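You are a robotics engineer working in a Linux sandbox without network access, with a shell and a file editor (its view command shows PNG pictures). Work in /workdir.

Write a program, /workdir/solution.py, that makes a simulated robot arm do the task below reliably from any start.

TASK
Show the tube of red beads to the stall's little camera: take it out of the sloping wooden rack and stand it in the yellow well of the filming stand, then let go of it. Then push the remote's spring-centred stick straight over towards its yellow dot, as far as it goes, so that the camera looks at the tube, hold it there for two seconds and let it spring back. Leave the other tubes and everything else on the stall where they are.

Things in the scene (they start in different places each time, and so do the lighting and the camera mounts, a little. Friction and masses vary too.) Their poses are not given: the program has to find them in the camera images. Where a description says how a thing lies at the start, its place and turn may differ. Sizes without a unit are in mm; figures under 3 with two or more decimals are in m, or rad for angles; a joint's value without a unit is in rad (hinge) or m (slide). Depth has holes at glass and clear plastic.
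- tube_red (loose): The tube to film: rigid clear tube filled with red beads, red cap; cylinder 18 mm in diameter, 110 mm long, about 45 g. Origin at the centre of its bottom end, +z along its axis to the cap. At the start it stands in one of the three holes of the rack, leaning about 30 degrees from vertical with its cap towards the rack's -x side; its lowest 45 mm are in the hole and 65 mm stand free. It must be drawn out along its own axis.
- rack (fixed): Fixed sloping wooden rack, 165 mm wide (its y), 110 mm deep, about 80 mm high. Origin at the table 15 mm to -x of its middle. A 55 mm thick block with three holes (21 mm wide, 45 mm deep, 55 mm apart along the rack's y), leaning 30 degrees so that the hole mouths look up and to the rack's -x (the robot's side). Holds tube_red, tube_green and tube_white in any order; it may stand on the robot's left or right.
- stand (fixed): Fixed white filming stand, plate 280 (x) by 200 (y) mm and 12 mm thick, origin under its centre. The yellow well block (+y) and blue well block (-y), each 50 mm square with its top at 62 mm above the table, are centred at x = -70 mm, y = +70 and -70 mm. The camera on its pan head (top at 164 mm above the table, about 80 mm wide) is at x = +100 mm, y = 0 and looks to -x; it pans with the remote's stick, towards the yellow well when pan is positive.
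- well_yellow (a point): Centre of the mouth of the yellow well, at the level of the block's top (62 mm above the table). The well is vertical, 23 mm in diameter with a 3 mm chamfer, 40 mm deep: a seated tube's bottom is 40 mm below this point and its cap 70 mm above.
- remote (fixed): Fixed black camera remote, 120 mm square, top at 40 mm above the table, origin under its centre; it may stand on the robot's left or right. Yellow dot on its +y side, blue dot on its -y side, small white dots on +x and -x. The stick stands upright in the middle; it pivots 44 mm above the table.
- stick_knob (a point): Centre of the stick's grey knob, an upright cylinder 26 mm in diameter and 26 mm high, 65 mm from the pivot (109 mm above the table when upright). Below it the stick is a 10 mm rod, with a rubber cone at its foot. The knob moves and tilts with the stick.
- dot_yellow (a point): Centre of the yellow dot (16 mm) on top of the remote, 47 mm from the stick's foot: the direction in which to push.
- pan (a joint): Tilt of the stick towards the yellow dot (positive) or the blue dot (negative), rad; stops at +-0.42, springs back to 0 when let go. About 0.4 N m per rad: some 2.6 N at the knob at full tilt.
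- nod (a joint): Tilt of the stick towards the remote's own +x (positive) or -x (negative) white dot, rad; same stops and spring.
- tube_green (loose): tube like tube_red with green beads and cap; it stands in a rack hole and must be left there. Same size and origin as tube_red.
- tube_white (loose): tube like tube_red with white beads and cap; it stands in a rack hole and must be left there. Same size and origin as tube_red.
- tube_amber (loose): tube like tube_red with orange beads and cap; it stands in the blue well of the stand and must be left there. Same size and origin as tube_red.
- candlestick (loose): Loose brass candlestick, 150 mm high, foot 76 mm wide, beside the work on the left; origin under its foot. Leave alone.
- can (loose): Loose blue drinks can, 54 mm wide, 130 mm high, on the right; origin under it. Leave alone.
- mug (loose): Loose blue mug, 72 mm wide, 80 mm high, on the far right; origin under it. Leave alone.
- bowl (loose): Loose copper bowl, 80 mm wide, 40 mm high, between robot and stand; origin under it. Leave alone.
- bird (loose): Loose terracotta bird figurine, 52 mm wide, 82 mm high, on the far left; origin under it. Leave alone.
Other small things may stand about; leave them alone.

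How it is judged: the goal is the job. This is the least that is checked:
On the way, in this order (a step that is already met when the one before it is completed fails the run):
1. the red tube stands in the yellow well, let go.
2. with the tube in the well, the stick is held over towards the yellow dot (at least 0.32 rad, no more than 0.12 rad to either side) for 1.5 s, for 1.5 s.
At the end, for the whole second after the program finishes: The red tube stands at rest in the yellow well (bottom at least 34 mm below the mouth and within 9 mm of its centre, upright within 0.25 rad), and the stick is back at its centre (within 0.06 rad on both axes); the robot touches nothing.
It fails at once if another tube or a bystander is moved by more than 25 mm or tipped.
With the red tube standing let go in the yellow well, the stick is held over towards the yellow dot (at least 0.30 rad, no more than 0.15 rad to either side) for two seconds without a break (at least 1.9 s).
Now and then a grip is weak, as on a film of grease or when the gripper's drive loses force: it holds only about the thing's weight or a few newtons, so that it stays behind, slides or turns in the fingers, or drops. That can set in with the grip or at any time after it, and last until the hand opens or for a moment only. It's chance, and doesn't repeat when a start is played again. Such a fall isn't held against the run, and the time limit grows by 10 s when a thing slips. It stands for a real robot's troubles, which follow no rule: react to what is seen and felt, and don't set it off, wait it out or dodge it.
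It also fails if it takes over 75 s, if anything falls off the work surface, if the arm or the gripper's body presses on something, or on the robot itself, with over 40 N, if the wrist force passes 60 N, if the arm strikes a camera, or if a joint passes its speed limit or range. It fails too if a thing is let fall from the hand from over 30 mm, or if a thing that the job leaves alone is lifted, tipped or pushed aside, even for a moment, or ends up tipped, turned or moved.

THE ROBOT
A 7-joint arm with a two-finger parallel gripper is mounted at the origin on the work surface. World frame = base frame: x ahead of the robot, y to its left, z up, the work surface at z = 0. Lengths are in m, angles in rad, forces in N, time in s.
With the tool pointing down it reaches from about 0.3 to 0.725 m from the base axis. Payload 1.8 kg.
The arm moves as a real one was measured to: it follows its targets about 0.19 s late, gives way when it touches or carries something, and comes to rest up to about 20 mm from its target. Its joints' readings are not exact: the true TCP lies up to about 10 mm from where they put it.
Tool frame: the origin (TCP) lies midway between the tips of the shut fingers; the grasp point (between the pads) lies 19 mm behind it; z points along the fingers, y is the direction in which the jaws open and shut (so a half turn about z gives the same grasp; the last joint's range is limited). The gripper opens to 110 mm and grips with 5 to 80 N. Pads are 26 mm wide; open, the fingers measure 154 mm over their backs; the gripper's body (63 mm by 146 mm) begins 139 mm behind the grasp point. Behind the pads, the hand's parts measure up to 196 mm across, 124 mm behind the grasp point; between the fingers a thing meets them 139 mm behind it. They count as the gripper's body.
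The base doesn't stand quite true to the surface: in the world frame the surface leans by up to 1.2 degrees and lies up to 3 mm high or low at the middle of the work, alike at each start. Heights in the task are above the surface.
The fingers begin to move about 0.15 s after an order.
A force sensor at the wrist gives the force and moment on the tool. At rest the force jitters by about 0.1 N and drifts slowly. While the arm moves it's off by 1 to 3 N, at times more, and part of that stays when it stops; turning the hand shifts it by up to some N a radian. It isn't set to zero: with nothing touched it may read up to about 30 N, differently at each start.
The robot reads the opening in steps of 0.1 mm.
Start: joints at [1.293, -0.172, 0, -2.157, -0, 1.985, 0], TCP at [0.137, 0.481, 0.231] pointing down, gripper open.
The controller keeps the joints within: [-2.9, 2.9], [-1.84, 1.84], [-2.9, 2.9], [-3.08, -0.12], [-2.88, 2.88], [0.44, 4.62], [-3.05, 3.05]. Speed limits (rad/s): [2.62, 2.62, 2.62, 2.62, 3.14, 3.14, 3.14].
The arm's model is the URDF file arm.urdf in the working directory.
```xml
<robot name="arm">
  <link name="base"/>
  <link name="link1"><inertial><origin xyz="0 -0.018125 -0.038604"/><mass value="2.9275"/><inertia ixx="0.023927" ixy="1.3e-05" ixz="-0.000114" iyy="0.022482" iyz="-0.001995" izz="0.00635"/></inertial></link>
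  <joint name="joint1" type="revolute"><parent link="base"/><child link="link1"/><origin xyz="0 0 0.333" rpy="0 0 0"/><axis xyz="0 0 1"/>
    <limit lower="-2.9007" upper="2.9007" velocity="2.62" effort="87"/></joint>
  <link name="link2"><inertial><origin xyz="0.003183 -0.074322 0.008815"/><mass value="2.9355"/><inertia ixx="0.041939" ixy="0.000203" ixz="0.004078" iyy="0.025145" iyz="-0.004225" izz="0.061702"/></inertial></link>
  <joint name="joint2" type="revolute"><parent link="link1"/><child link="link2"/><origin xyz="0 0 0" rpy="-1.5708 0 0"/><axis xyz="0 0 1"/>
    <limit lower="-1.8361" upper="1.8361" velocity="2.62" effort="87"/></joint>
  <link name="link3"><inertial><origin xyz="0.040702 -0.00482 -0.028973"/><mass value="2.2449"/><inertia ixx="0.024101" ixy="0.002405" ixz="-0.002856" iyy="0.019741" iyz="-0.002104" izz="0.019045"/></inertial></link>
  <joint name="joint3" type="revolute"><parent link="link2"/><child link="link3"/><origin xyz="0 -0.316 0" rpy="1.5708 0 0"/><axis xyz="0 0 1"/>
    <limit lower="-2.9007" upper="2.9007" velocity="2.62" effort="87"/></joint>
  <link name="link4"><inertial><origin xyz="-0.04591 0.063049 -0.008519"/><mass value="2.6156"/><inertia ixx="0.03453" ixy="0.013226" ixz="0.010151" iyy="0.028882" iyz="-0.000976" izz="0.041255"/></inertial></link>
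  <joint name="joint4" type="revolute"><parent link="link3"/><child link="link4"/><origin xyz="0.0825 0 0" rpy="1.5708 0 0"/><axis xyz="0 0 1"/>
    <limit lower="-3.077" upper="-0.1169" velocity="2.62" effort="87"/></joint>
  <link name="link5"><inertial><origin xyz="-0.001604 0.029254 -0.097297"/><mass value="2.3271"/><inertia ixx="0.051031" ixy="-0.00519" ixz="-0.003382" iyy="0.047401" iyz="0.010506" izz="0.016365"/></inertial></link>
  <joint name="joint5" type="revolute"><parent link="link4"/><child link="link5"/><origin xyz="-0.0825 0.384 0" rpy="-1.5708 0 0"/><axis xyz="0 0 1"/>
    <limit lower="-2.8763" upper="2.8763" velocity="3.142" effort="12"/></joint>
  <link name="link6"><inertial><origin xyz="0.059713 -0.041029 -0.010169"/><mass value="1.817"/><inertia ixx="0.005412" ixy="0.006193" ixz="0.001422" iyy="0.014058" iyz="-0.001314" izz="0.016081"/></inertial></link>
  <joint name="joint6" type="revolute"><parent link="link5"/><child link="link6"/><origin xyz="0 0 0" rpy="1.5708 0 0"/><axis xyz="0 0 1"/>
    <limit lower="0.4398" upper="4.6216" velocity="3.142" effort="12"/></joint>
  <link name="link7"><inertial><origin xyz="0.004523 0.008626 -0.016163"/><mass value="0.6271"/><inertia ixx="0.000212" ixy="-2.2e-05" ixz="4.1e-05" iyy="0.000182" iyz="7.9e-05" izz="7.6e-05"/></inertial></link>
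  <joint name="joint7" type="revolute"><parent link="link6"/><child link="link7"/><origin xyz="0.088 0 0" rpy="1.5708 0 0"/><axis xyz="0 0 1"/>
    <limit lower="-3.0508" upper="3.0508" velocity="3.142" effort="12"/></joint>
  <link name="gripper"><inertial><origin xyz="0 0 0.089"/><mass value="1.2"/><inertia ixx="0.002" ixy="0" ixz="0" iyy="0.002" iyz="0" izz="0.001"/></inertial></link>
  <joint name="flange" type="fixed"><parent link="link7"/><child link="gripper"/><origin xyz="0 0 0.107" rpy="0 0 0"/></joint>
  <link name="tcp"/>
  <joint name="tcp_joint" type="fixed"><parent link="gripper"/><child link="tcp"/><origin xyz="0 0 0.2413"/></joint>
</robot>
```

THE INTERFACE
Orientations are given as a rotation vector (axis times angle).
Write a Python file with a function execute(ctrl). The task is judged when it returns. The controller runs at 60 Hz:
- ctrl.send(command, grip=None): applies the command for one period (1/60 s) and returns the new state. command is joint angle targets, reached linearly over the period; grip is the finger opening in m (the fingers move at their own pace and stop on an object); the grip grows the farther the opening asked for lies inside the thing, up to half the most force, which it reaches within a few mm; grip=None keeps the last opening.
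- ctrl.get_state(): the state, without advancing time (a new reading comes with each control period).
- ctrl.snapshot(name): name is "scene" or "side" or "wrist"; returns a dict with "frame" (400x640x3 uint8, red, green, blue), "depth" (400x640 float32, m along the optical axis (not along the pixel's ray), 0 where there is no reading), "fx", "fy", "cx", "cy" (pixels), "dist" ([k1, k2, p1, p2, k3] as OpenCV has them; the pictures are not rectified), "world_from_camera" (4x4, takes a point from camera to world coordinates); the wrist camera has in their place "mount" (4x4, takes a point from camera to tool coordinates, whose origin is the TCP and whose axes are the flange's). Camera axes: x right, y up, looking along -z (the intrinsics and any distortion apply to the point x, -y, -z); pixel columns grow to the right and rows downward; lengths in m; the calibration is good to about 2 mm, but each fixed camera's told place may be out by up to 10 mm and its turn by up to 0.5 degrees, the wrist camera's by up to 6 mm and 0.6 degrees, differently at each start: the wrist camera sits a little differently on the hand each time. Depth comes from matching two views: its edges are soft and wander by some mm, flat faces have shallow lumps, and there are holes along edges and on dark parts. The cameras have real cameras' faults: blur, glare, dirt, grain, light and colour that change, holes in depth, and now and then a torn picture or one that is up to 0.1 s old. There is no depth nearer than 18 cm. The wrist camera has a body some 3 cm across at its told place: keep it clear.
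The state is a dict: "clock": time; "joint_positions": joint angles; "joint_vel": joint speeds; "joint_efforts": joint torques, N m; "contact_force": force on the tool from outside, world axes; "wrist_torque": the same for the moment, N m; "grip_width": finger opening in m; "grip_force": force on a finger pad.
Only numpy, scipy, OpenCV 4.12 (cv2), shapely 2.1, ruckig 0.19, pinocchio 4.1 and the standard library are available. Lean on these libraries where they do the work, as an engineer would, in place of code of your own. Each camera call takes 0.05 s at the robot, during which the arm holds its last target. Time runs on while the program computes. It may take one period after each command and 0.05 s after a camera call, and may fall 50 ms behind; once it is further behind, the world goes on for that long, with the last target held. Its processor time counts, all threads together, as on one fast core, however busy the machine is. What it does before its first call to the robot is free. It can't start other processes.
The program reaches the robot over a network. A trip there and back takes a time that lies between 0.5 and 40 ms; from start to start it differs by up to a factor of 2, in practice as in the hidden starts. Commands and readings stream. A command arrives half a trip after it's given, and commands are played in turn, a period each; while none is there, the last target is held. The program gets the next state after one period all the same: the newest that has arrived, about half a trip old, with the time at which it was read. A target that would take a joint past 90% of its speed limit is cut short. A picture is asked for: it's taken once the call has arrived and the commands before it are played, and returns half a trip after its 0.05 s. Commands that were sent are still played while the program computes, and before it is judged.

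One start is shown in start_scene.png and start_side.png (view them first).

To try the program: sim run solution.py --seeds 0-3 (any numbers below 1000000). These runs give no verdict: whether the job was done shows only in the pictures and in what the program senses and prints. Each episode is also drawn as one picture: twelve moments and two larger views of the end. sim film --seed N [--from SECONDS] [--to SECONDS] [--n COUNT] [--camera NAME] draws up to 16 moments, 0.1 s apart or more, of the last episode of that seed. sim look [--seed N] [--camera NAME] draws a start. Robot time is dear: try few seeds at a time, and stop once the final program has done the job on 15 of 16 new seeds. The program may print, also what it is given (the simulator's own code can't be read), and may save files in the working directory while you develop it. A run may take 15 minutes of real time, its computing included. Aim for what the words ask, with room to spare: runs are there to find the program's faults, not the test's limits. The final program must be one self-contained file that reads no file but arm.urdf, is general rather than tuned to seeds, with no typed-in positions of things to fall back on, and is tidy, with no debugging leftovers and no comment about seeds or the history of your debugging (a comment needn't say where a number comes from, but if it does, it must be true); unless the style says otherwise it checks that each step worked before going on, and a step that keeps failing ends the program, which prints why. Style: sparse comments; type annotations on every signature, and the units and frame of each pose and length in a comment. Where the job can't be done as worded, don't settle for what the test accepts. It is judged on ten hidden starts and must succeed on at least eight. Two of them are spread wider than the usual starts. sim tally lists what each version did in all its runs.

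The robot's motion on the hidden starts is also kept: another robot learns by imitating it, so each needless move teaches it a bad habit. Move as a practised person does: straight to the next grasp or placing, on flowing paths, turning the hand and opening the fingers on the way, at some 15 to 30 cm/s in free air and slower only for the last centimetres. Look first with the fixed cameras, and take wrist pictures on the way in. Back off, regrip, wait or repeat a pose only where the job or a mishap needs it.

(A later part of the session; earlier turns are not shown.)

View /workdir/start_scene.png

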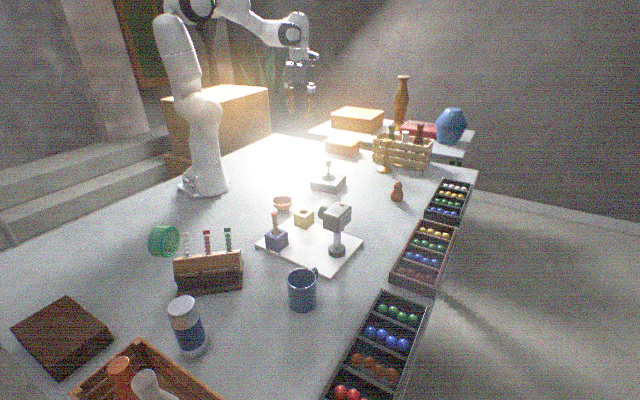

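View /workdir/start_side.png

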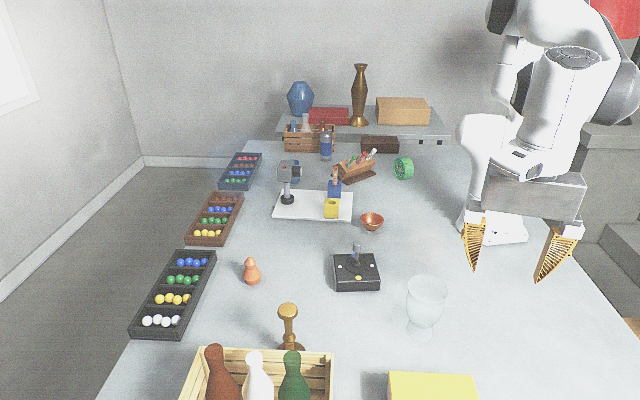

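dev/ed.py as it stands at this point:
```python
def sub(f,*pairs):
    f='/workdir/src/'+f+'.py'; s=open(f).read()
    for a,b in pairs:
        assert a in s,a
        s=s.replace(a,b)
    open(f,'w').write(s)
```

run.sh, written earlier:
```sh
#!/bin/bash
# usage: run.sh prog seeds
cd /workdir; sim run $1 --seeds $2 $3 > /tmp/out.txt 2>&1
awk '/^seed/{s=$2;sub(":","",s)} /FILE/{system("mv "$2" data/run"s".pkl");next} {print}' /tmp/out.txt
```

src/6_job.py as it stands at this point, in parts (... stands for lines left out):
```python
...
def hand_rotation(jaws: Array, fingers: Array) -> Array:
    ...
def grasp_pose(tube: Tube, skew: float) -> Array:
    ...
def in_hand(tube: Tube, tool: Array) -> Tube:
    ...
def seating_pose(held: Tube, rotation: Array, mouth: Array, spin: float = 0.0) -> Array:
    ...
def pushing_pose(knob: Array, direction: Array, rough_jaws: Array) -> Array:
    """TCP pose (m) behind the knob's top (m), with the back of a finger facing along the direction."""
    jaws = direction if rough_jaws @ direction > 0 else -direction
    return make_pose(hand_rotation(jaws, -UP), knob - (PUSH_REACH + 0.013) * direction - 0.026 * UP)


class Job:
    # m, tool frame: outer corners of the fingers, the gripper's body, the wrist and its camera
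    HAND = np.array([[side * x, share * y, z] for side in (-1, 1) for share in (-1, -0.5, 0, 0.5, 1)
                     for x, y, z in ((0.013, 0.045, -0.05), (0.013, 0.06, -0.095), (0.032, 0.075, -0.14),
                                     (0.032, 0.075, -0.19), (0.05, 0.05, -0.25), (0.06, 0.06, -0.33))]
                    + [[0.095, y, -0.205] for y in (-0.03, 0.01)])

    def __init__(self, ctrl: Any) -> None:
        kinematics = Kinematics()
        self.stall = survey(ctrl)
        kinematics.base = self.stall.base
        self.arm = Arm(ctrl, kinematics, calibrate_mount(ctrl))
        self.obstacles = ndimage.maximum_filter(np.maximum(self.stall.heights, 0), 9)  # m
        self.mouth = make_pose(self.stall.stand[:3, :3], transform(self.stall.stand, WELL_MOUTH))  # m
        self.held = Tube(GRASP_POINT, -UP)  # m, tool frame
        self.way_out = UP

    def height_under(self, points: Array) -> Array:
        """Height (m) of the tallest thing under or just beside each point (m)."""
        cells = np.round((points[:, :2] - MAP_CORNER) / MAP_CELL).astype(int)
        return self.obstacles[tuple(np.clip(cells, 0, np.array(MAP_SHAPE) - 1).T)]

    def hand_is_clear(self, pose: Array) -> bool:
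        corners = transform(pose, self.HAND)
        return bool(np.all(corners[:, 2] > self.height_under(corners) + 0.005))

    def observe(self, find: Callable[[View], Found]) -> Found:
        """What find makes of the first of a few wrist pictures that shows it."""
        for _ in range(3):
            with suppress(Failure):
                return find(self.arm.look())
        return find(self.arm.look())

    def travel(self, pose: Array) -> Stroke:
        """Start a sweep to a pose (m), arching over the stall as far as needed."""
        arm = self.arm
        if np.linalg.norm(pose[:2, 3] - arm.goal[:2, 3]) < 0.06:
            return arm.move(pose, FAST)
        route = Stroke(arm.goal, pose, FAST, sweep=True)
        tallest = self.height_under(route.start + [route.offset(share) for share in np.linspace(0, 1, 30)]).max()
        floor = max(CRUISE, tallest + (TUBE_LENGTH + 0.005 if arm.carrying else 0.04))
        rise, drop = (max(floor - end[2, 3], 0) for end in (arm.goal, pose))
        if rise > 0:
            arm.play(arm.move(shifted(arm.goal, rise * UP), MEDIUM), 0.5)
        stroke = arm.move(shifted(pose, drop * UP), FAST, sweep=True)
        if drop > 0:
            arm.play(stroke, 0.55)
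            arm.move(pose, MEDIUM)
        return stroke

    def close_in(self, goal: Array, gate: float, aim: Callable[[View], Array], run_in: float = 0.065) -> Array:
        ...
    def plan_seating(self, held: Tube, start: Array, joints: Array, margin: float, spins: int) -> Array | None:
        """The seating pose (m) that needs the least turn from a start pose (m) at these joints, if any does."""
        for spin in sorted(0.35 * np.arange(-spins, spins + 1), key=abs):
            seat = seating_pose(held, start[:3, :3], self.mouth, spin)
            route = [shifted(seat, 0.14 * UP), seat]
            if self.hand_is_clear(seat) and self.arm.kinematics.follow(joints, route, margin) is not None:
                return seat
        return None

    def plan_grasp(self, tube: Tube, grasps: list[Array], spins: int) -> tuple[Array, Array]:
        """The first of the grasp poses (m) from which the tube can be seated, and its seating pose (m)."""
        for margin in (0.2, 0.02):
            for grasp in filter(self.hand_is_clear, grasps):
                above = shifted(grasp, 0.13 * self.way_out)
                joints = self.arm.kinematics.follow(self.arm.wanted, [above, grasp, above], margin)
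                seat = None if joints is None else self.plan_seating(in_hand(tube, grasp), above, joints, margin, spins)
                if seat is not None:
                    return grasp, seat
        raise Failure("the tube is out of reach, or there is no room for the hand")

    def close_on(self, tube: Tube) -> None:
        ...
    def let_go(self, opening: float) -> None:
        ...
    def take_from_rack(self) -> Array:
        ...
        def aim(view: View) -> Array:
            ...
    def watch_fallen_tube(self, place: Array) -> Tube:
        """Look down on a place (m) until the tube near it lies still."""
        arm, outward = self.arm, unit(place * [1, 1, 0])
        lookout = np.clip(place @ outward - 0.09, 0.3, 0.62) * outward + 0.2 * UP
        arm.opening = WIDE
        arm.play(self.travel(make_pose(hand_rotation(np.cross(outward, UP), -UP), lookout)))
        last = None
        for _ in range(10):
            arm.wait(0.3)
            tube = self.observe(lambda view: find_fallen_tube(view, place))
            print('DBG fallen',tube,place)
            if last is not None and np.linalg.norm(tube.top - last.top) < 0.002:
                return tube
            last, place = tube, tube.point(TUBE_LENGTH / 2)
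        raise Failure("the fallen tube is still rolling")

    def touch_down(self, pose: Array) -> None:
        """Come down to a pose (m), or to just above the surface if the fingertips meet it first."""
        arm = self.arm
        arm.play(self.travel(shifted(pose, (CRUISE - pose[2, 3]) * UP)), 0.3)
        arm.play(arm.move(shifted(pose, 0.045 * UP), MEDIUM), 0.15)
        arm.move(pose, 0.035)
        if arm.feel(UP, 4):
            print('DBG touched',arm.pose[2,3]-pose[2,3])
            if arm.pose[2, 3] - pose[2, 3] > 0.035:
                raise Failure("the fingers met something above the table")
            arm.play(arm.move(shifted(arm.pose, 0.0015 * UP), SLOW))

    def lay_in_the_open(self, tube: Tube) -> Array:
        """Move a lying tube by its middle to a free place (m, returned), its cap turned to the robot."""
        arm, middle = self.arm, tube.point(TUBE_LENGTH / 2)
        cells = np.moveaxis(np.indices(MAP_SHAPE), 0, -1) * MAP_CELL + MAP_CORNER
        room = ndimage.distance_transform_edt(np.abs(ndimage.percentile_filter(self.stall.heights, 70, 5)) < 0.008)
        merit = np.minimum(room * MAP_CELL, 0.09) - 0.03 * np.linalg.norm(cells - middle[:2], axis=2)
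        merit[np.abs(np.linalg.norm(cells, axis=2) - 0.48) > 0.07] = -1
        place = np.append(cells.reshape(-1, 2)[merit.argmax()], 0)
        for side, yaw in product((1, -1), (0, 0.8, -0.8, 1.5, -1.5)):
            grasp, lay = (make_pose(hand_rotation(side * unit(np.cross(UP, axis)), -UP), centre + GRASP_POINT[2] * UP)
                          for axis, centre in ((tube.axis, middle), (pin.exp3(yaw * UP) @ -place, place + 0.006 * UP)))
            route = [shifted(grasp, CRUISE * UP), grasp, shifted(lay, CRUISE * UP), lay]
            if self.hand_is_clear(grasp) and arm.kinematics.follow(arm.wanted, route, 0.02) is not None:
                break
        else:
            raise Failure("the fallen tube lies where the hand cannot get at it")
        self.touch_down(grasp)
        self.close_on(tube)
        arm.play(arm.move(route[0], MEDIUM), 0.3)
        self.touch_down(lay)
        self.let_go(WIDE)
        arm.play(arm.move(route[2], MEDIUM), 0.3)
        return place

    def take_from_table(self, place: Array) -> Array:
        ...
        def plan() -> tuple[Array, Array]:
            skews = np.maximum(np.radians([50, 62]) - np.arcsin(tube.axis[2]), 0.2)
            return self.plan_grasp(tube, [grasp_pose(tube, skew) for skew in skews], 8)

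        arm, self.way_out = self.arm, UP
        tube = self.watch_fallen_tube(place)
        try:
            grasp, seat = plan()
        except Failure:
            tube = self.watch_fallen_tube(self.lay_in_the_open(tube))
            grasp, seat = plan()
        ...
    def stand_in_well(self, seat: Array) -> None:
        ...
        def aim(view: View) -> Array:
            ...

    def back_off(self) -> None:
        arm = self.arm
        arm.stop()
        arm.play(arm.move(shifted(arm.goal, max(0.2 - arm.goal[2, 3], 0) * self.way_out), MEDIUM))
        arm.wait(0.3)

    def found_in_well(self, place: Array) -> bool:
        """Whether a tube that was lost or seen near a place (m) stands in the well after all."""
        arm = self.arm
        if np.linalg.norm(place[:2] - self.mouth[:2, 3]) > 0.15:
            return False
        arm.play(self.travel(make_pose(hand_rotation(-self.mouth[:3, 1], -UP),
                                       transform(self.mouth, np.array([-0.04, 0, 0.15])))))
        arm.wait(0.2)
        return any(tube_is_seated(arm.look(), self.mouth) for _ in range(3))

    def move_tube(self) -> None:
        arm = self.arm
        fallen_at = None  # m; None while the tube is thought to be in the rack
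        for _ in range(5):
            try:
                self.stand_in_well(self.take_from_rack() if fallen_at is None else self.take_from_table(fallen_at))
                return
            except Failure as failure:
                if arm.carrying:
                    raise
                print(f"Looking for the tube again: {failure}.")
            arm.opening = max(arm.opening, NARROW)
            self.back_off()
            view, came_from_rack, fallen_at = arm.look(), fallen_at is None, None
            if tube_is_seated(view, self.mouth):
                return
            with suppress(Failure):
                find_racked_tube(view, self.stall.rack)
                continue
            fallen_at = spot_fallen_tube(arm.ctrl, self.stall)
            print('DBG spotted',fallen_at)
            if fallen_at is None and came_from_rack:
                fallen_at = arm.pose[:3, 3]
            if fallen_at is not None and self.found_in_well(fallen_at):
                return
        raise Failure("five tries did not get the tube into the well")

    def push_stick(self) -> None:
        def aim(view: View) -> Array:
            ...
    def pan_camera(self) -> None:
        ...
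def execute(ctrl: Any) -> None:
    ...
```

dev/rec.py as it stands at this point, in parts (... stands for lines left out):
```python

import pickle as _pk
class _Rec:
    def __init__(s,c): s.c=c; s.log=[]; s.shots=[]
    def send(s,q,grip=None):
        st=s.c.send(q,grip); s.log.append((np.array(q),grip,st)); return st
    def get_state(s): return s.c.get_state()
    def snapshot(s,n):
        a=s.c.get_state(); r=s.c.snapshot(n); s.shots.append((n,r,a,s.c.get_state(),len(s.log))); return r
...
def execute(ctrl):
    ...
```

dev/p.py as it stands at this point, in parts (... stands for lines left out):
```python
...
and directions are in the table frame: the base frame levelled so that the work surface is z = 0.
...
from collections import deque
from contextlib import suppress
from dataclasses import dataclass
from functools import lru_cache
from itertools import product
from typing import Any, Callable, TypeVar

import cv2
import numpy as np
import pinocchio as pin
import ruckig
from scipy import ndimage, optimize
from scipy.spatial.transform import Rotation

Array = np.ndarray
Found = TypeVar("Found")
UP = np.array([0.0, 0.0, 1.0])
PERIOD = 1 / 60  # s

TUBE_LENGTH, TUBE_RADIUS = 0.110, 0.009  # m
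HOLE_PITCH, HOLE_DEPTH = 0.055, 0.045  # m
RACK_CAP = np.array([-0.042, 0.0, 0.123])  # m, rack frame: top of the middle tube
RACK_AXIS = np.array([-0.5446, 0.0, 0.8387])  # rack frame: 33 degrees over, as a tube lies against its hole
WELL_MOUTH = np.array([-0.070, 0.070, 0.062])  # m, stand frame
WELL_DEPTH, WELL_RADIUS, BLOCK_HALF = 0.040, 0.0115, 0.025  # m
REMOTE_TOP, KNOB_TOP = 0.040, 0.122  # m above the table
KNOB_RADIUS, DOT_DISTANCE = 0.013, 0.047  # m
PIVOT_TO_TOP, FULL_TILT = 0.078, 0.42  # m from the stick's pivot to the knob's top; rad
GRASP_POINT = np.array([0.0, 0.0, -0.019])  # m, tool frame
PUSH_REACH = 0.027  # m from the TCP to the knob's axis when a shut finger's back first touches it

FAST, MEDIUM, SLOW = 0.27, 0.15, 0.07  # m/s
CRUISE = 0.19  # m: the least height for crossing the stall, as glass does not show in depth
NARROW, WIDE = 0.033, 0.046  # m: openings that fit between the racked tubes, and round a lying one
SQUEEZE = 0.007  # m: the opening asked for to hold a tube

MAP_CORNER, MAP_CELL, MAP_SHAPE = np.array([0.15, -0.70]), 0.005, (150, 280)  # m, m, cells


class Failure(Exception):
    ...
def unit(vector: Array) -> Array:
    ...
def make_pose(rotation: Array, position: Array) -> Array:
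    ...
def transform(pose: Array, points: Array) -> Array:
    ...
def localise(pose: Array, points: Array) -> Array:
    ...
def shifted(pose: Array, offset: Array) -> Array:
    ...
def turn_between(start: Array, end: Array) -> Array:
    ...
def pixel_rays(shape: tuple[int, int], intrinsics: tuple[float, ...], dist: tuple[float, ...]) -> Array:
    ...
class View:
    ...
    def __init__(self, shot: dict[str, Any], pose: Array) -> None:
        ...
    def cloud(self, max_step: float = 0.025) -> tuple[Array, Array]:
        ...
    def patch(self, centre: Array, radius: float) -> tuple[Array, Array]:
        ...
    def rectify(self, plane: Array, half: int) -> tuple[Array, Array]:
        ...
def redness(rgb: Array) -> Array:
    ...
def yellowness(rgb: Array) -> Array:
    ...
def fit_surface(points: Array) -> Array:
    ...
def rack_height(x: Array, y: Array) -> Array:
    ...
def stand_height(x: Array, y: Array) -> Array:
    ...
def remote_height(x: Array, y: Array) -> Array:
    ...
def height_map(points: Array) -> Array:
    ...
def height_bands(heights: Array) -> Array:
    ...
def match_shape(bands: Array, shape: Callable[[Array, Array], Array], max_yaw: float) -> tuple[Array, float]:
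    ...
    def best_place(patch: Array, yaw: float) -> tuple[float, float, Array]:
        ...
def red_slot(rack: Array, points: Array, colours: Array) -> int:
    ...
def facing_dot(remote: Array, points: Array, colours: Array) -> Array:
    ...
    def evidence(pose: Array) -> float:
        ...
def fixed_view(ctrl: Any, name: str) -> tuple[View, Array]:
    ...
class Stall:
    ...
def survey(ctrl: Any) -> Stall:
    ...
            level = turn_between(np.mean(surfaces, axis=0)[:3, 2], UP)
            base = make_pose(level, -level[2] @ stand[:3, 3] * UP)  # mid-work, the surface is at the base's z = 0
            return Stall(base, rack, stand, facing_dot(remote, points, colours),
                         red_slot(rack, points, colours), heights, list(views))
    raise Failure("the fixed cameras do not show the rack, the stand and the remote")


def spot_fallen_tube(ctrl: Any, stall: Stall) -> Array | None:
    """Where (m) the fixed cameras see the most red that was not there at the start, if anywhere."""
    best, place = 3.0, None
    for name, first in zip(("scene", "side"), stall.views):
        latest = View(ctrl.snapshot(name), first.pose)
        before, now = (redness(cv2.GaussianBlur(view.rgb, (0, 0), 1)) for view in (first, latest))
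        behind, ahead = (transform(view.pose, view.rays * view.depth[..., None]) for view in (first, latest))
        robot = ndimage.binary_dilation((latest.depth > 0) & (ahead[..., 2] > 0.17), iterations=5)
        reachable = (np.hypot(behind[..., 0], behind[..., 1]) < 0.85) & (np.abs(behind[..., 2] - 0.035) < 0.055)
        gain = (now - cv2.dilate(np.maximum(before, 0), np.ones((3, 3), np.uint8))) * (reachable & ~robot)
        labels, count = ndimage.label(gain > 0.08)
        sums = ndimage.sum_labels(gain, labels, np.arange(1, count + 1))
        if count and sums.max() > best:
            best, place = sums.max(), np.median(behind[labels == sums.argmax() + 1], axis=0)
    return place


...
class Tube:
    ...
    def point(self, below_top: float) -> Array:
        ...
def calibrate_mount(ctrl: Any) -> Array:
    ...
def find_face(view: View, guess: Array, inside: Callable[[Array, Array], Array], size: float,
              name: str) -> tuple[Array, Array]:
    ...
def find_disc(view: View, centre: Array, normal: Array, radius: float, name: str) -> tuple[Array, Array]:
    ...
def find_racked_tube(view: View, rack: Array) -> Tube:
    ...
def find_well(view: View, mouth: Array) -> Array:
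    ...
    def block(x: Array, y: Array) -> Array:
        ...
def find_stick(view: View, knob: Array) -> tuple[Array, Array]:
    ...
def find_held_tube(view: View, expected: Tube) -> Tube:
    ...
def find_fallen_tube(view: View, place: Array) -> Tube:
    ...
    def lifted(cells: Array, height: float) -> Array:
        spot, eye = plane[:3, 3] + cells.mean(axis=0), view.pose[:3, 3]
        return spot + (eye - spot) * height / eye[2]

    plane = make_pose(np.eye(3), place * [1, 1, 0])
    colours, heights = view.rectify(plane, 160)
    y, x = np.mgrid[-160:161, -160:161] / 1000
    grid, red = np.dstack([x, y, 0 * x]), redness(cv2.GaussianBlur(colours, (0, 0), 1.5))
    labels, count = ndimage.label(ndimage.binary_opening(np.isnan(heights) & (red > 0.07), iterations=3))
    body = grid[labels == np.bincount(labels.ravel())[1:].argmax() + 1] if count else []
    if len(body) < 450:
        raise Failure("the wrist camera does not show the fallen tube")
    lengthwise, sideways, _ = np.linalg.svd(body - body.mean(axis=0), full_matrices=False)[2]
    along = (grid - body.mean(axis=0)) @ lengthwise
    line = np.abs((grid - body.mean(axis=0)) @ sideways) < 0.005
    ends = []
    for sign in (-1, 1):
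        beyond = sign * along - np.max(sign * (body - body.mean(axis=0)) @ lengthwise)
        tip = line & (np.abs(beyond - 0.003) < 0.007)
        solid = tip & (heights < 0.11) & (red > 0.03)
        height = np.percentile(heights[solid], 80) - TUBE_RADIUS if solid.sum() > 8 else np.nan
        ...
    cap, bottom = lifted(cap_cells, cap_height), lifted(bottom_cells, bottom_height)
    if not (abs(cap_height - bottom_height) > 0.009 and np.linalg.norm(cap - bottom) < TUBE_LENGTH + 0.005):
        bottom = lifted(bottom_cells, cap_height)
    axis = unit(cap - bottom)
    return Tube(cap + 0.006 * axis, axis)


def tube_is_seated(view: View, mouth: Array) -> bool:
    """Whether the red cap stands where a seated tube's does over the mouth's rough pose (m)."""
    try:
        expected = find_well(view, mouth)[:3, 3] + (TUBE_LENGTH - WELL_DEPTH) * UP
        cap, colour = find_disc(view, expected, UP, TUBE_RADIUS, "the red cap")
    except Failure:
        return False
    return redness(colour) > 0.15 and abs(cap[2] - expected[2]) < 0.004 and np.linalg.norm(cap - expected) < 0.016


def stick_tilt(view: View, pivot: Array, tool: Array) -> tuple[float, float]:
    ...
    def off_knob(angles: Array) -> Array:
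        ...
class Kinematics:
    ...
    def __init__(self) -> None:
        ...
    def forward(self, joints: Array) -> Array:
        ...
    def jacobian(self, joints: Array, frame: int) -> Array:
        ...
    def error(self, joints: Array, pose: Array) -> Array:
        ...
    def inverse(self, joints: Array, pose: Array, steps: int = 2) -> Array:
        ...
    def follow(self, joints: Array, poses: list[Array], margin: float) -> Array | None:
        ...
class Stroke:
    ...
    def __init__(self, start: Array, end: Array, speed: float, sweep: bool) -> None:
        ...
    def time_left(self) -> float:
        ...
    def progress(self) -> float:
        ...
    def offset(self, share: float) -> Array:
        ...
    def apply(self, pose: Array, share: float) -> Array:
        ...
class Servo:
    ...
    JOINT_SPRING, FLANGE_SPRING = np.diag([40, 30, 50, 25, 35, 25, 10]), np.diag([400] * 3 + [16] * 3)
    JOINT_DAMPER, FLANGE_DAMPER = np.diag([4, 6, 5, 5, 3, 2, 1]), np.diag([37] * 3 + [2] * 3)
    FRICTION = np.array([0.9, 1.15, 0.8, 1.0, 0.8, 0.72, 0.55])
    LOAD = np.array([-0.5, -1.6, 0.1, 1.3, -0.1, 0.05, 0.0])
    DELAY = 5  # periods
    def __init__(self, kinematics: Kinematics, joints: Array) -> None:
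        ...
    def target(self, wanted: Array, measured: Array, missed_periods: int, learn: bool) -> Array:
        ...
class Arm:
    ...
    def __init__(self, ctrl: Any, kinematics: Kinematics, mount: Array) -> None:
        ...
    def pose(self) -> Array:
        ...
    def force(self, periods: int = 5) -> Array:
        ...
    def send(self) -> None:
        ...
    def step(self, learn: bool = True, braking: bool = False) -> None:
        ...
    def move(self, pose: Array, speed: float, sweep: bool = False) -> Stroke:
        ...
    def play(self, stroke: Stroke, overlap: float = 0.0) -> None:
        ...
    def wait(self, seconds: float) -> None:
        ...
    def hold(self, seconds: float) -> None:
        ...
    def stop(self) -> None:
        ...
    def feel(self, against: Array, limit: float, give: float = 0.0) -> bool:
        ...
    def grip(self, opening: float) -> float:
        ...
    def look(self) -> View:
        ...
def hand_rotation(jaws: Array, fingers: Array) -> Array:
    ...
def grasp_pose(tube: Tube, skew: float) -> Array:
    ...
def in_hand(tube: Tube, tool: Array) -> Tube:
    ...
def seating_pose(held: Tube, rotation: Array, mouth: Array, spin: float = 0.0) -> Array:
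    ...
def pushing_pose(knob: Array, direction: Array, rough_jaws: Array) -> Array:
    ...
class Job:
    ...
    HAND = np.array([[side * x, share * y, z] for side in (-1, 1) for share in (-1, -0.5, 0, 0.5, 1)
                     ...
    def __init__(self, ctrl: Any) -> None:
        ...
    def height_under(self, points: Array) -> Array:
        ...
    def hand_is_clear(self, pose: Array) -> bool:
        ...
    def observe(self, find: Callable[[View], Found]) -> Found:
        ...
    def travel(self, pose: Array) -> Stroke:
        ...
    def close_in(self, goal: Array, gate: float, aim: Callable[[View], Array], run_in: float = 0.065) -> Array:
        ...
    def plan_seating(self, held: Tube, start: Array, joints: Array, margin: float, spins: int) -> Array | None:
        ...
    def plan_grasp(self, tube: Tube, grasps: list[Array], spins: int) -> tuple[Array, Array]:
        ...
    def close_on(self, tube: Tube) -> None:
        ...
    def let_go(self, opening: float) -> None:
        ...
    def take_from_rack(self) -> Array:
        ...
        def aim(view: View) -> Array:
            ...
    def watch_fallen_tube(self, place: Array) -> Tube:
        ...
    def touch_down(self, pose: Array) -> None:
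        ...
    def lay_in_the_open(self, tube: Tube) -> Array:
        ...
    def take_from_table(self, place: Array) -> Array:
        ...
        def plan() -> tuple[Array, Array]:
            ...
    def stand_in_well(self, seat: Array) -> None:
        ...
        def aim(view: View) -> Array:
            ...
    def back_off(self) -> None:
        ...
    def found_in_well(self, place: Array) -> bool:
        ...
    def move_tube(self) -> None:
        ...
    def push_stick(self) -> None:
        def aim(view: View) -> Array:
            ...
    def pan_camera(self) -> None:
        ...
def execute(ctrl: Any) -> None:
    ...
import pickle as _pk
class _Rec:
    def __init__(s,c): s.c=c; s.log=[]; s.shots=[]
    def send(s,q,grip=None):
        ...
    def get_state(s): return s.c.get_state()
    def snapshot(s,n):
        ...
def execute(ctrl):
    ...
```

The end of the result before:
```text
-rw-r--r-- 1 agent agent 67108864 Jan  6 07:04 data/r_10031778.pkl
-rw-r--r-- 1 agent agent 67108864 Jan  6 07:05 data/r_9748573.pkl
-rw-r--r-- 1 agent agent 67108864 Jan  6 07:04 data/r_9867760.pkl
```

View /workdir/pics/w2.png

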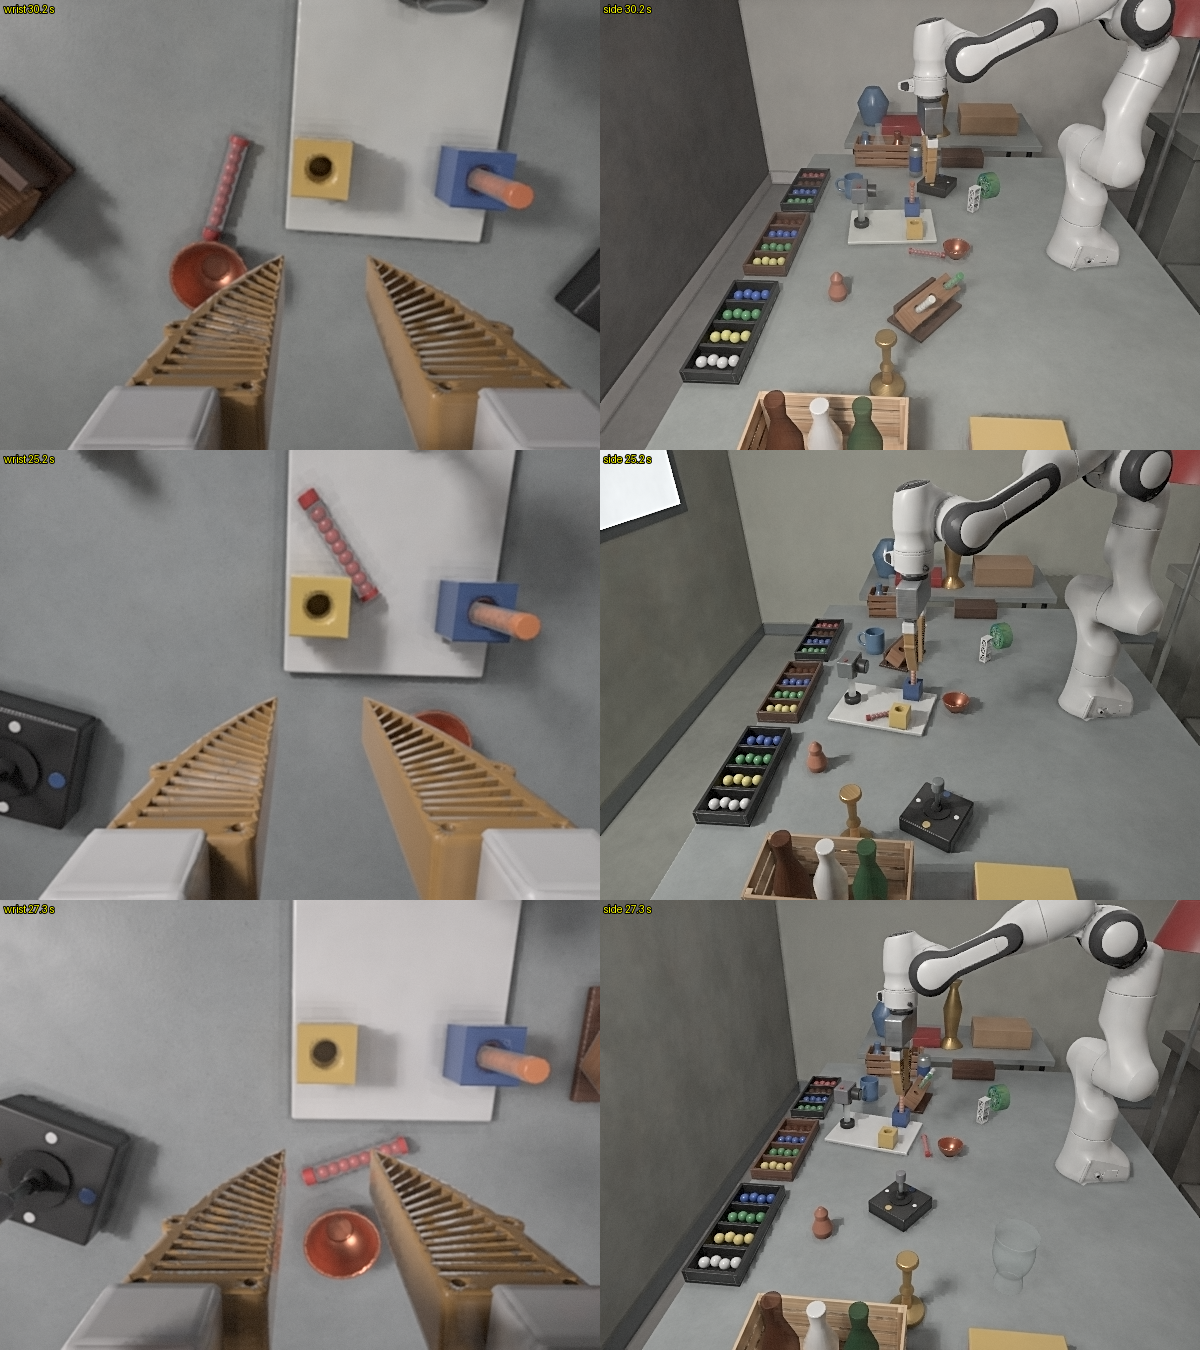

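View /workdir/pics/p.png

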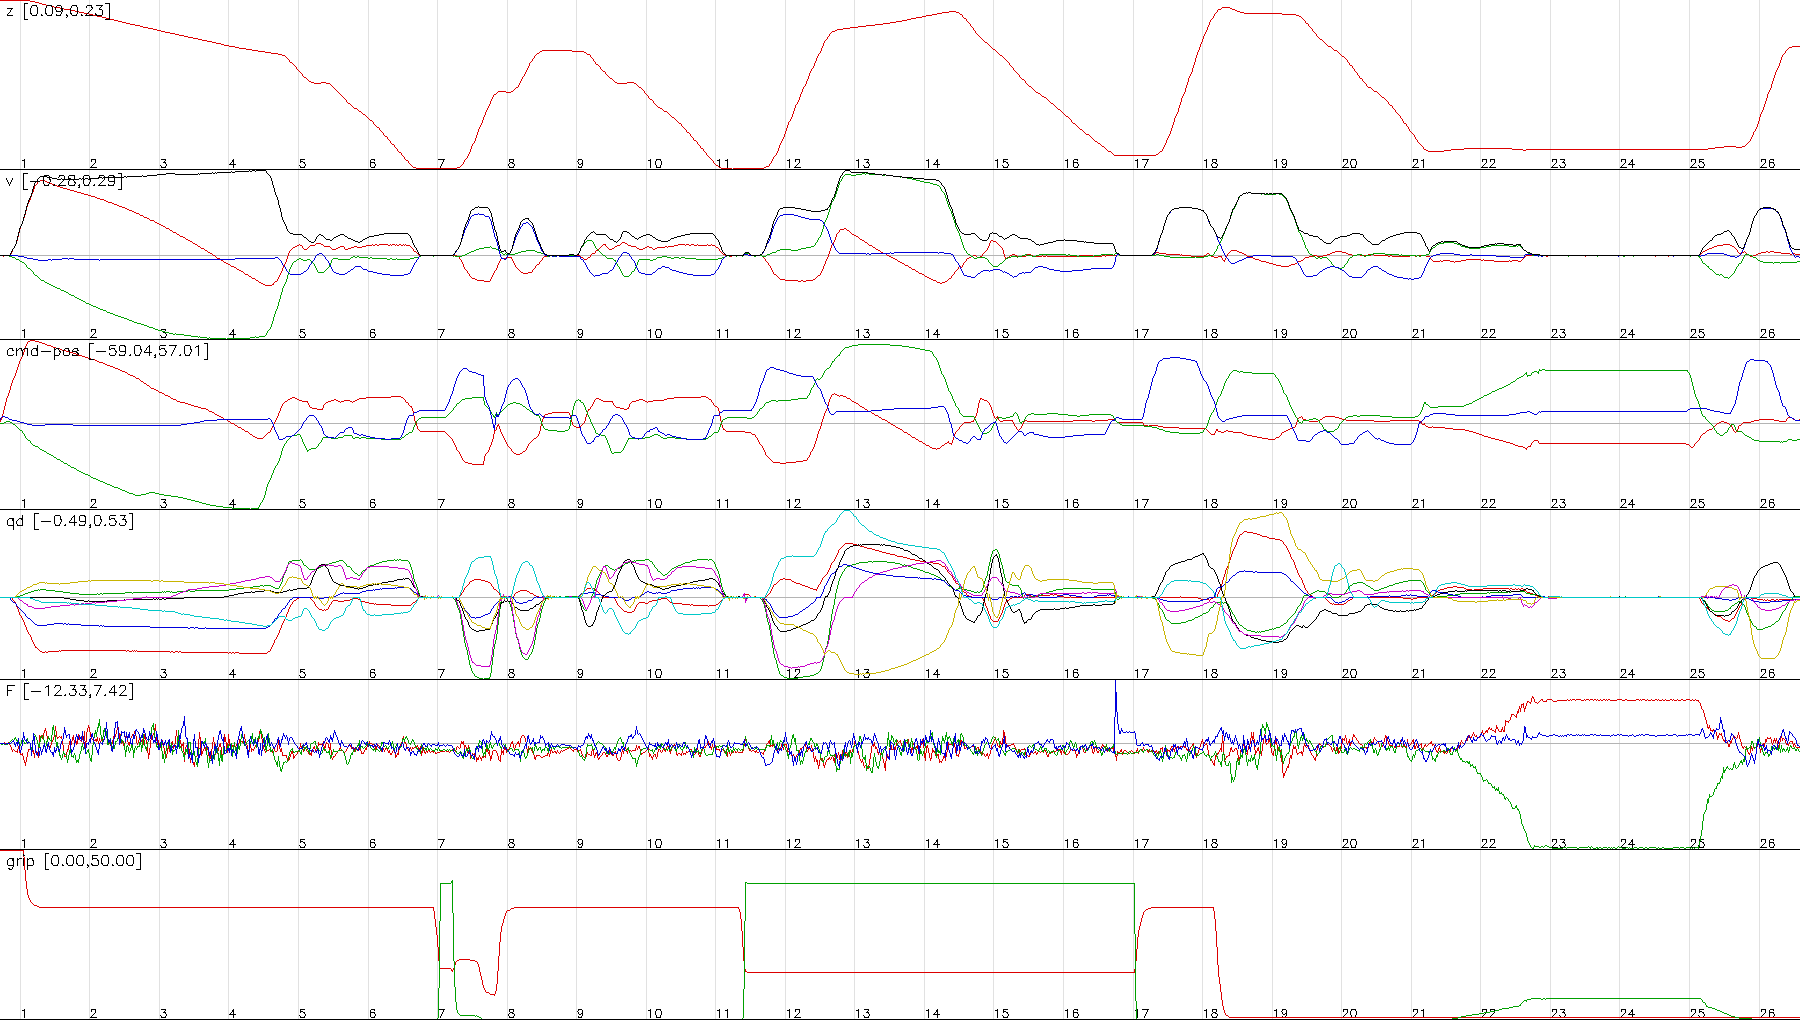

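```bash
cd /workdir/dev; python3 - <<'E'
from ed import sub
s=open('/workdir/src/6_job.py').read()
def cut(a,b,new=''):
    global s
    i=s.index(a);j=s.index(b,i); s=s[:i]+new+s[j:]
cut('    # m, tool frame: outer corners','    def __init__')
cut('    def height_under','    def observe','''    def clearance(self, pose: Array) -> float:
        """Least gap (m) between the things on the stall and the nearly shut hand coming down to a pose (m)."""
        near = self.obstacles[np.linalg.norm(self.obstacles - pose[:3, 3] + 0.1 * pose[:3, 2], axis=1) < 0.25]
        points = localise(pose, np.vstack([near - lift * UP for lift in (0.01, 0.04, 0.07)]))
        behind = [0.0, 0.11, 0.14, 0.16, 0.24, 0.40]  # m behind the TCP
        half_x = np.interp(-points[:, 2], behind, [0.013, 0.013, 0.022, 0.032, 0.050, 0.065])
        half_y = np.interp(-points[:, 2], behind, [0.021, 0.070, 0.075, 0.075, 0.075, 0.065])
        to_hand = np.max([np.abs(points[:, 0]) - half_x, np.abs(points[:, 1]) - half_y, points[:, 2]], axis=0)
        to_camera = np.linalg.norm(points - self.arm.mount[:3, 3], axis=1) - 0.05
        return np.minimum(to_hand, to_camera).min(initial=0.05)

''')
cut('        tallest = self','        floor =','''        track = np.array([route.start + route.offset(share) for share in np.linspace(0, 1, 40)])
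        beneath = KDTree(track[:, :2]).query(self.obstacles[:, :2])[0] < 0.045
        tallest = self.obstacles[beneath, 2].max(initial=0)
''')
cut('    def found_in_well','    def move_tube')
cut('            if fallen_at is not None and self.found_in_well','        raise Failure("five')
cut('        last = None\n','    def touch_down','''        last = None
        for _ in range(10):
            arm.wait(0.3)
            tube, view = self.observe(lambda view: (find_fallen_tube(view, place), view))
            print('DBG fallen',tube,place)
            if last is not None and np.linalg.norm((tube.top - last.top)[:2]) < 0.002:
                self.obstacles = obstacles_round(tube, view, self.stall)
                return tube
            last, place = tube, tube.point(TUBE_LENGTH / 2)
        raise Failure("the fallen tube is still rolling")

''')
cut('    def lay_in_the_open','        self.touch_down(grasp)','''    def lay_in_the_open(self, tube: Tube) -> Array:
        """Move a lying tube, with upright fingers, to a free place (m, returned), its cap towards the robot."""
        def upright(centre: Array, axis: Array, side: int) -> Array:
            return make_pose(hand_rotation(side * unit(np.cross(UP, axis)), -UP), centre + GRASP_POINT[2] * UP)

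        arm, place = self.arm, free_place(self.stall.heights, tube.top)
        hold = max(map(tube.point, (0.055, 0.04, 0.07, 0.025, 0.085, 0.012, 0.098)),
                   key=lambda centre: min(self.clearance(upright(centre, tube.axis, 1)), 0.012))
        print('DBG clearance',self.clearance(upright(hold, tube.axis, 1)),place)
        for side, yaw in product((1, -1), (0, 0.8, -0.8, 1.5, -1.5)):
            grasp, lay = upright(hold, tube.axis, side), upright(place + 0.006 * UP, pin.exp3(yaw * UP) @ -place, side)
            route = [shifted(grasp, CRUISE * UP), grasp, shifted(lay, CRUISE * UP), lay]
            if self.clearance(grasp) > 0 and arm.kinematics.follow(arm.wanted, route, 0.02) is not None:
                break
        else:
            raise Failure("the fallen tube lies where the hand cannot get at it")
''')
open('/workdir/src/6_job.py','w').write(s)
sub('6_job',("ndimage.maximum_filter(np.maximum(self.stall.heights, 0), 9)  # m","obstacle_tops(self.stall, self.stall.heights, 0.05)  # m"),
("self.hand_is_clear(seat) and","self.clearance(seat) > 0.015 and"),
('''        for margin in (0.2, 0.02):
            for grasp in filter(self.hand_is_clear, grasps):
                above = shifted(grasp, 0.13 * self.way_out)
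                joints = self.arm.kinematics.follow(self.arm.wanted, [above, grasp, above], margin)
                seat = None if joints is None else self.plan_seating(in_hand(tube, grasp), above, joints, margin, spins)
                if seat is not None:
                    return grasp, seat
''','''        for margin, grasp in product((0.2, 0.02), grasps):
            above = shifted(grasp, (0.22 - grasp[2, 3]) * self.way_out)
            joints = self.arm.kinematics.follow(self.arm.wanted, [above, grasp, above], margin)
            seat = None if joints is None else self.plan_seating(in_hand(tube, grasp), above, joints, margin, spins)
            if seat is not None:
                return grasp, seat
'''),
('''            return self.plan_grasp(tube, [grasp_pose(tube, skew) for skew in skews], 8)''','''            grasps = [grasp_pose(tube, skew) for skew in skews]
            return self.plan_grasp(tube, [grasp for grasp in grasps if self.clearance(grasp) > 0.008], 8)'''))
sub('1_head',("0.033, 0.046","0.033, 0.038"),("from scipy.spatial.transform","from scipy.spatial import KDTree\nfrom scipy.spatial.transform"))
sub('4_wrist',("np.percentile(heights[solid], 80) - TUBE_RADIUS","np.median(heights[solid]) - 0.008"),
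('''def tube_is_seated''','''def obstacles_round(tube: Tube, view: View, stall: Stall) -> Array:
    """Tops (m) of all that stands higher than a lying tube's axis, taken from the close view where it shows them."""
    points = view.cloud()[0]
    on_axis = tube.top - np.outer(np.clip((tube.top - points) @ tube.axis, 0, TUBE_LENGTH), tube.axis)
    points[np.linalg.norm(points - on_axis, axis=1) < 0.016, 2] = 0
    close = height_map(points)
    heights = np.where(ndimage.maximum_filter(close, 5) > -1, close, stall.heights * (stall.heights > 0.025))
    return obstacle_tops(stall, heights, tube.point(TUBE_LENGTH / 2)[2])


def tube_is_seated'''))
sub('3_survey',('''def spot_fallen''','''def obstacle_tops(stall: Stall, heights: Array, above: float) -> Array:
    """Points (m) of a height map that lie above a level (m), and the tubes' caps, which are too small for it."""
    cells = np.argwhere(heights > above)
    caps = [transform(stall.rack, RACK_CAP + [0, slot * HOLE_PITCH, 0.01]) for slot in (-1, 0, 1)]
    caps.append(transform(stall.stand, WELL_MOUTH * [1, -1, 1] + (TUBE_LENGTH - WELL_DEPTH) * UP))
    return np.vstack([np.c_[MAP_CORNER + cells * MAP_CELL, heights[tuple(cells.T)]], caps])


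def free_place(heights: Array, near: Array) -> Array:
    """A bare spot (m) of the table within easy reach, if possible near a point (m)."""
    cells = np.moveaxis(np.indices(MAP_SHAPE), 0, -1) * MAP_CELL + MAP_CORNER
    room = MAP_CELL * ndimage.distance_transform_edt(np.abs(ndimage.percentile_filter(heights, 70, 5)) < 0.008)
    merit = np.minimum(room, 0.11) - 0.03 * np.linalg.norm(cells - near[:2], axis=2)
    merit[np.abs(np.linalg.norm(cells, axis=2) - 0.52) > 0.07] = -1
    return np.append(cells.reshape(-1, 2)[merit.argmax()], 0)


def spot_fallen'''))
E
cd ..; cat src/*.py dev/rec.py > dev/p.py;  (cat dev/p.py; echo "T_A,T_B,W_F=1.8,2.1,0.020"; cat dev/inj.py) > dev/q.py; dev/run.sh dev/q.py 11-13
```

```text
seed 11: ran (27.06 s, 0.64 s of it while the program computed)
  peaks (forces smoothed over 0.04 s; joint_speed as a share of its limit): {'wrist_N': 13.59, 'joint_speed': 0.29}
  printed:
    DBG skew 22.0 rack [0.435 0.295]
    DBG t 3.55 change [-4.5 -3.3  3.9] dist 101
    DBG t 4.03 change [ 0.1  1.1 -0.3] dist 77
    DBG err [-0.5 -0.2  0.5 -0.4  0.1 -0.3]
    Looking for the tube again: the tube slipped out of the fingers.
    DBG skew 22.0 rack [0.435 0.295]
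    DBG t 7.81 change [-4.  -1.8  3.7] dist 104
    DBG t 8.29 change [-0.2  0.3 -0.3] dist 80
    DBG err [-0.4 -0.2  0.5 -0.5  0.2 -0.4]
    DBG held [ -8.5   0.  -35.8] [35.4  0.  65.1]
    DBG t 13.16 change [-2.2 -7.2 -1.2] dist 107
    DBG held [ -8.6   0.  -36.1] [35.2  0.  64.8]
    DBG t 13.65 change [0.5 0.5 0.2] dist 78
    DBG touch False [-0.5 -0.7 -1.1 -0.7  1.1 -0.2]
    DBG t 18.52 change [-14.1  -5.    1.2] dist 99
    DBG t 19.32 change [2.3 0.4 0.4] dist 50
    DBG felt 0.47 -0.015
    DBG pan nod 0.453 -0.041 travel [ -1.2 -49.7   1.3]
    DBG rest [-1.   0.   0.2]
    Done: the red tube stands in the yellow well, and the stick was held over and let back.
seed 12: ran (67.49 s, 0.89 s of it while the program computed)
  peaks (forces smoothed over 0.04 s; joint_speed as a share of its limit): {'wrist_N': 11.42, 'joint_speed': 0.54}
  printed:
    DBG skew 22.0 rack [ 0.555 -0.24 ]
    DBG t 4.28 change [-7.6 -4.8  6.6] dist 98
    DBG t 4.80 change [-0.5  0.1 -0. ] dist 75
    DBG err [-1.   0.4  1.5  1.4 -0.8 -1.2]
    Looking for the tube again: the tube slipped out of the fingers.
    DBG spotted [0.53118074 0.03595981 0.01155431]
    DBG fallen Tube(top=array([0.52790511, 0.11772845, 0.08257976]), axis=array([0.25081824, 0.81717526, 0.5189555 ])) [0.53118074 0.03595981 0.01155431]
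    DBG fallen Tube(top=array([0.52726378, 0.11784804, 0.08271078]), axis=array([0.24734202, 0.81539952, 0.52339808])) [0.51411011 0.07278381 0.0540372 ]
    DBG clearance 0.02819112278783658 [0.39  0.245 0.   ]
    DBG touched 0.034857040633735896
    DBG fallen Tube(top=array([0.3417704 , 0.20810155, 0.01598106]), axis=array([-0.8406606 , -0.54156232,  0.        ])) [0.39  0.245 0.   ]
    DBG fallen Tube(top=array([0.34211387, 0.2084698 , 0.01553799]), axis=array([-0.84192571, -0.53959346,  0.        ])) [0.38800673 0.23788748 0.01598106]
    Looking for the tube again: the tube is out of reach, or there is no room for the hand.
    DBG spotted [ 0.3840106   0.2305577  -0.00069325]
    DBG fallen Tube(top=array([0.34201664, 0.20786148, 0.01571292]), axis=array([-0.84085234, -0.54126458,  0.        ])) [ 0.3840106   0.2305577  -0.00069325]
    DBG fallen Tube(top=array([0.34218552, 0.20803626, 0.01576072]), axis=array([-0.84189654, -0.53963897,  0.        ])) [0.38826352 0.23763103 0.01571292]
    DBG clearance 0.05 [0.38  0.245 0.   ]
    DBG touched 0.008509985471061396
    DBG touched 0.0193097859067732
    DBG fallen Tube(top=array([0.33697528, 0.21275807, 0.01561468]), axis=array([-0.85448769, -0.51947164,  0.        ])) [0.38  0.245 0.   ]
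    DBG fallen Tube(top=array([0.3369317 , 0.21278462, 0.01562792]), axis=array([-0.85423858, -0.51988118,  0.        ])) [0.38397211 0.24132901 0.01561468]
    Looking for the tube again: the tube is out of reach, or there is no room for the hand.
    DBG spotted [ 0.37819926  0.23311775 -0.00088841]
    DBG fallen Tube(top=array([0.33727878, 0.21251611, 0.01546947]), axis=array([-0.85367192, -0.52081115,  0.        ])) [ 0.37819926  0.23311775 -0.00088841]
    DBG fallen Tube(top=array([0.33688303, 0.21219291, 0.01574598]), axis=array([-0.85341898, -0.52122553,  0.        ])) [0.38423074 0.24116073 0.01546947]
    DBG clearance 0.05 [0.375 0.25  0.   ]
    DBG touched 0.008519973881824731
    DBG touched 0.019279621491394006
    DBG fallen Tube(top=array([0.33263605, 0.21676749, 0.01563848]), axis=array([-0.84333962, -0.53738095,  0.        ])) [0.375 0.25  0.   ]
    DBG fallen Tube(top=array([0.33233671, 0.21699882, 0.0154113 ]), axis=array([-0.84636841, -0.53259789,  0.        ])) [0.37901973 0.24632345 0.01563848]
    Looking for the tube again: the tube is out of reach, or there is no room for the hand.
    DBG spotted [ 0.37259454  0.23804763 -0.00140559]
    DBG fallen Tube(top=array([0.3326183 , 0.21665294, 0.01549818]), axis=array([-0.84663027, -0.53218153,  0.        ])) [ 0.37259454  0.23804763 -0.00140559]
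    DBG fallen Tube(top=array([0.33284275, 0.21679423, 0.01596278]), axis=array([-0.8460348 , -0.53312768,  0.        ])) [0.37918296 0.24592292 0.01549818]
    DBG clearance 0.05 [0.375 0.25  0.   ]
    DBG touched 0.008322352005542504
    DBG touched 0.01908015287083776
    DBG fallen Tube(top=array([0.33207777, 0.21658003, 0.015582  ]), axis=array([-0.84677492, -0.53195135,  0.        ])) [0.375 0.25  0.   ]
    DBG fallen Tube(top=array([0.33201583, 0.21686092, 0.01543736]), axis=array([-0.84785121, -0.53023423,  0.        ])) [0.37865039 0.24583735 0.015582  ]
    Looking for the tube again: the tube is out of reach, or there is no room for the hand.
    DBG spotted [ 0.37267963  0.23811309 -0.001287  ]
    Gave up: five tries did not get the tube into the well.
seed 13: ran (70.2 s, 0.91 s of it while the program computed)
  peaks (forces smoothed over 0.04 s; joint_speed as a share of its limit): {'wrist_N': 11.93, 'joint_speed': 0.55}
  printed:
    DBG skew 22.0 rack [ 0.5  -0.38]
    DBG t 4.92 change [ 1.2 -1.2  3.3] dist 105
    DBG t 5.33 change [ 0.7 -0.1 -0.6] dist 82
    DBG err [-0.9  0.2  0.9  1.6 -1.2 -1.6]
    Looking for the tube again: the tube slipped out of the fingers.
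    DBG spotted [ 0.58195766 -0.09859587  0.01242533]
    DBG fallen Tube(top=array([ 0.6306904 , -0.09741614,  0.02624425]), axis=array([0.76435124, 0.64480011, 0.        ])) [ 0.58195766 -0.09859587  0.01242533]
    DBG fallen Tube(top=array([ 0.63068877, -0.0969835 ,  0.02578768]), axis=array([0.76164695, 0.64799223, 0.        ])) [ 0.58865108 -0.13288015  0.02624425]
    DBG clearance 0.006027073889067286 [ 0.335 -0.435  0.   ]
    DBG touched 0.00764470610639186
    DBG touched 0.015135981664012406
    DBG fallen Tube(top=array([ 0.30138149, -0.3940276 ,  0.01084423]), axis=array([-0.5680691 ,  0.82298086,  0.        ])) [ 0.335 -0.435  0.   ]
    DBG fallen Tube(top=array([ 0.3016181 , -0.39446179,  0.01089931]), axis=array([-0.56871859,  0.82253217,  0.        ])) [ 0.33262529 -0.43929155  0.01084423]
    Looking for the tube again: the tube is out of reach, or there is no room for the hand.
    DBG spotted [ 0.31338533 -0.4144668  -0.00054418]
    DBG fallen Tube(top=array([ 0.3012919 , -0.39501327,  0.01099563]), axis=array([-0.56820426,  0.82288755,  0.        ])) [ 0.31338533 -0.4144668  -0.00054418]
    DBG fallen Tube(top=array([ 0.30138305, -0.39472264,  0.01193711]), axis=array([-0.56599042,  0.82441182,  0.        ])) [ 0.33254313 -0.44027209  0.01099563]
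    DBG clearance 0.03296039550439059 [ 0.335 -0.435  0.   ]
    DBG touched 0.008135153587579899
    DBG touched 0.015182753991681768
    DBG fallen Tube(top=array([ 0.29875736, -0.39222804,  0.01096461]), axis=array([-0.58859283,  0.80842964,  0.        ])) [ 0.335 -0.435  0.   ]
    DBG fallen Tube(top=array([ 0.2986103 , -0.39179807,  0.01080113]), axis=array([-0.58747749,  0.80924051,  0.        ])) [ 0.33112997 -0.43669167  0.01096461]
    Looking for the tube again: the tube is out of reach, or there is no room for the hand.
    DBG spotted [ 0.31195133 -0.4130583  -0.00054418]
    DBG fallen Tube(top=array([ 0.29856421, -0.39335581,  0.01118718]), axis=array([-0.5902415 ,  0.80722672,  0.        ])) [ 0.31195133 -0.4130583  -0.00054418]
    DBG fallen Tube(top=array([ 0.29848683, -0.39318852,  0.01120578]), axis=array([-0.58952733,  0.80774843,  0.        ])) [ 0.33102749 -0.43775328  0.01118718]
    DBG clearance 0.03861885259175797 [ 0.335 -0.435  0.   ]
    DBG touched 0.008827005930340144
    DBG touched 0.015103853382593744
    DBG fallen Tube(top=array([ 0.29852034, -0.39189121,  0.01122305]), axis=array([-0.5881019 ,  0.80878684,  0.        ])) [ 0.335 -0.435  0.   ]
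    DBG fallen Tube(top=array([ 0.2989218 , -0.39254307,  0.01095974]), axis=array([-0.58798741,  0.80887008,  0.        ])) [ 0.33086595 -0.43637449  0.01122305]
    Looking for the tube again: the tube is out of reach, or there is no room for the hand.
    DBG spotted [ 0.31265947 -0.41413467 -0.00054754]
    DBG fallen Tube(top=array([ 0.29885181, -0.3936553 ,  0.01125896]), axis=array([-0.58889661,  0.80820838,  0.        ])) [ 0.31265947 -0.41413467 -0.00054754]
    DBG fallen Tube(top=array([ 0.36410023, -0.48275829,  0.0138061 ]), axis=array([ 0.59179082, -0.80609157,  0.        ])) [ 0.33124112 -0.43810676  0.01125896]
    DBG fallen Tube(top=array([ 0.29859456, -0.3930934 ,  0.01130463]), axis=array([-0.58851138,  0.80848893,  0.        ])) [ 0.33155174 -0.43842326  0.0138061 ]
    DBG fallen Tube(top=array([ 0.29839155, -0.39277995,  0.01161526]), axis=array([-0.58793308,  0.80890957,  0.        ])) [ 0.33096268 -0.43756029  0.01130463]
    DBG clearance 0.038927793165278654 [ 0.335 -0.435  0.   ]
    DBG touched 0.008391860378017521
    DBG touched 0.015214890136191534
    DBG fallen Tube(top=array([ 0.29869863, -0.39331647,  0.01051591]), axis=array([-0.58919716,  0.8079893 ,  0.        ])) [ 0.335 -0.435  0.   ]
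    DBG fallen Tube(top=array([ 0.29880216, -0.39293195,  0.01092816]), axis=array([-0.58586373,  0.81040958,  0.        ])) [ 0.33110448 -0.43775588  0.01051591]
    Looking for the tube again: the tube is out of reach, or there is no room for the hand.
    DBG spotted [ 0.31300873 -0.4144668  -0.00053973]
    Gave up: five tries did not get the tube into the well.
seed 11 drawn, picture: /workdir/pics/film_30_11.png
seed 12 drawn, picture: /workdir/pics/film_30_12.png
seed 13 drawn, picture: /workdir/pics/film_30_13.png
3 run
```

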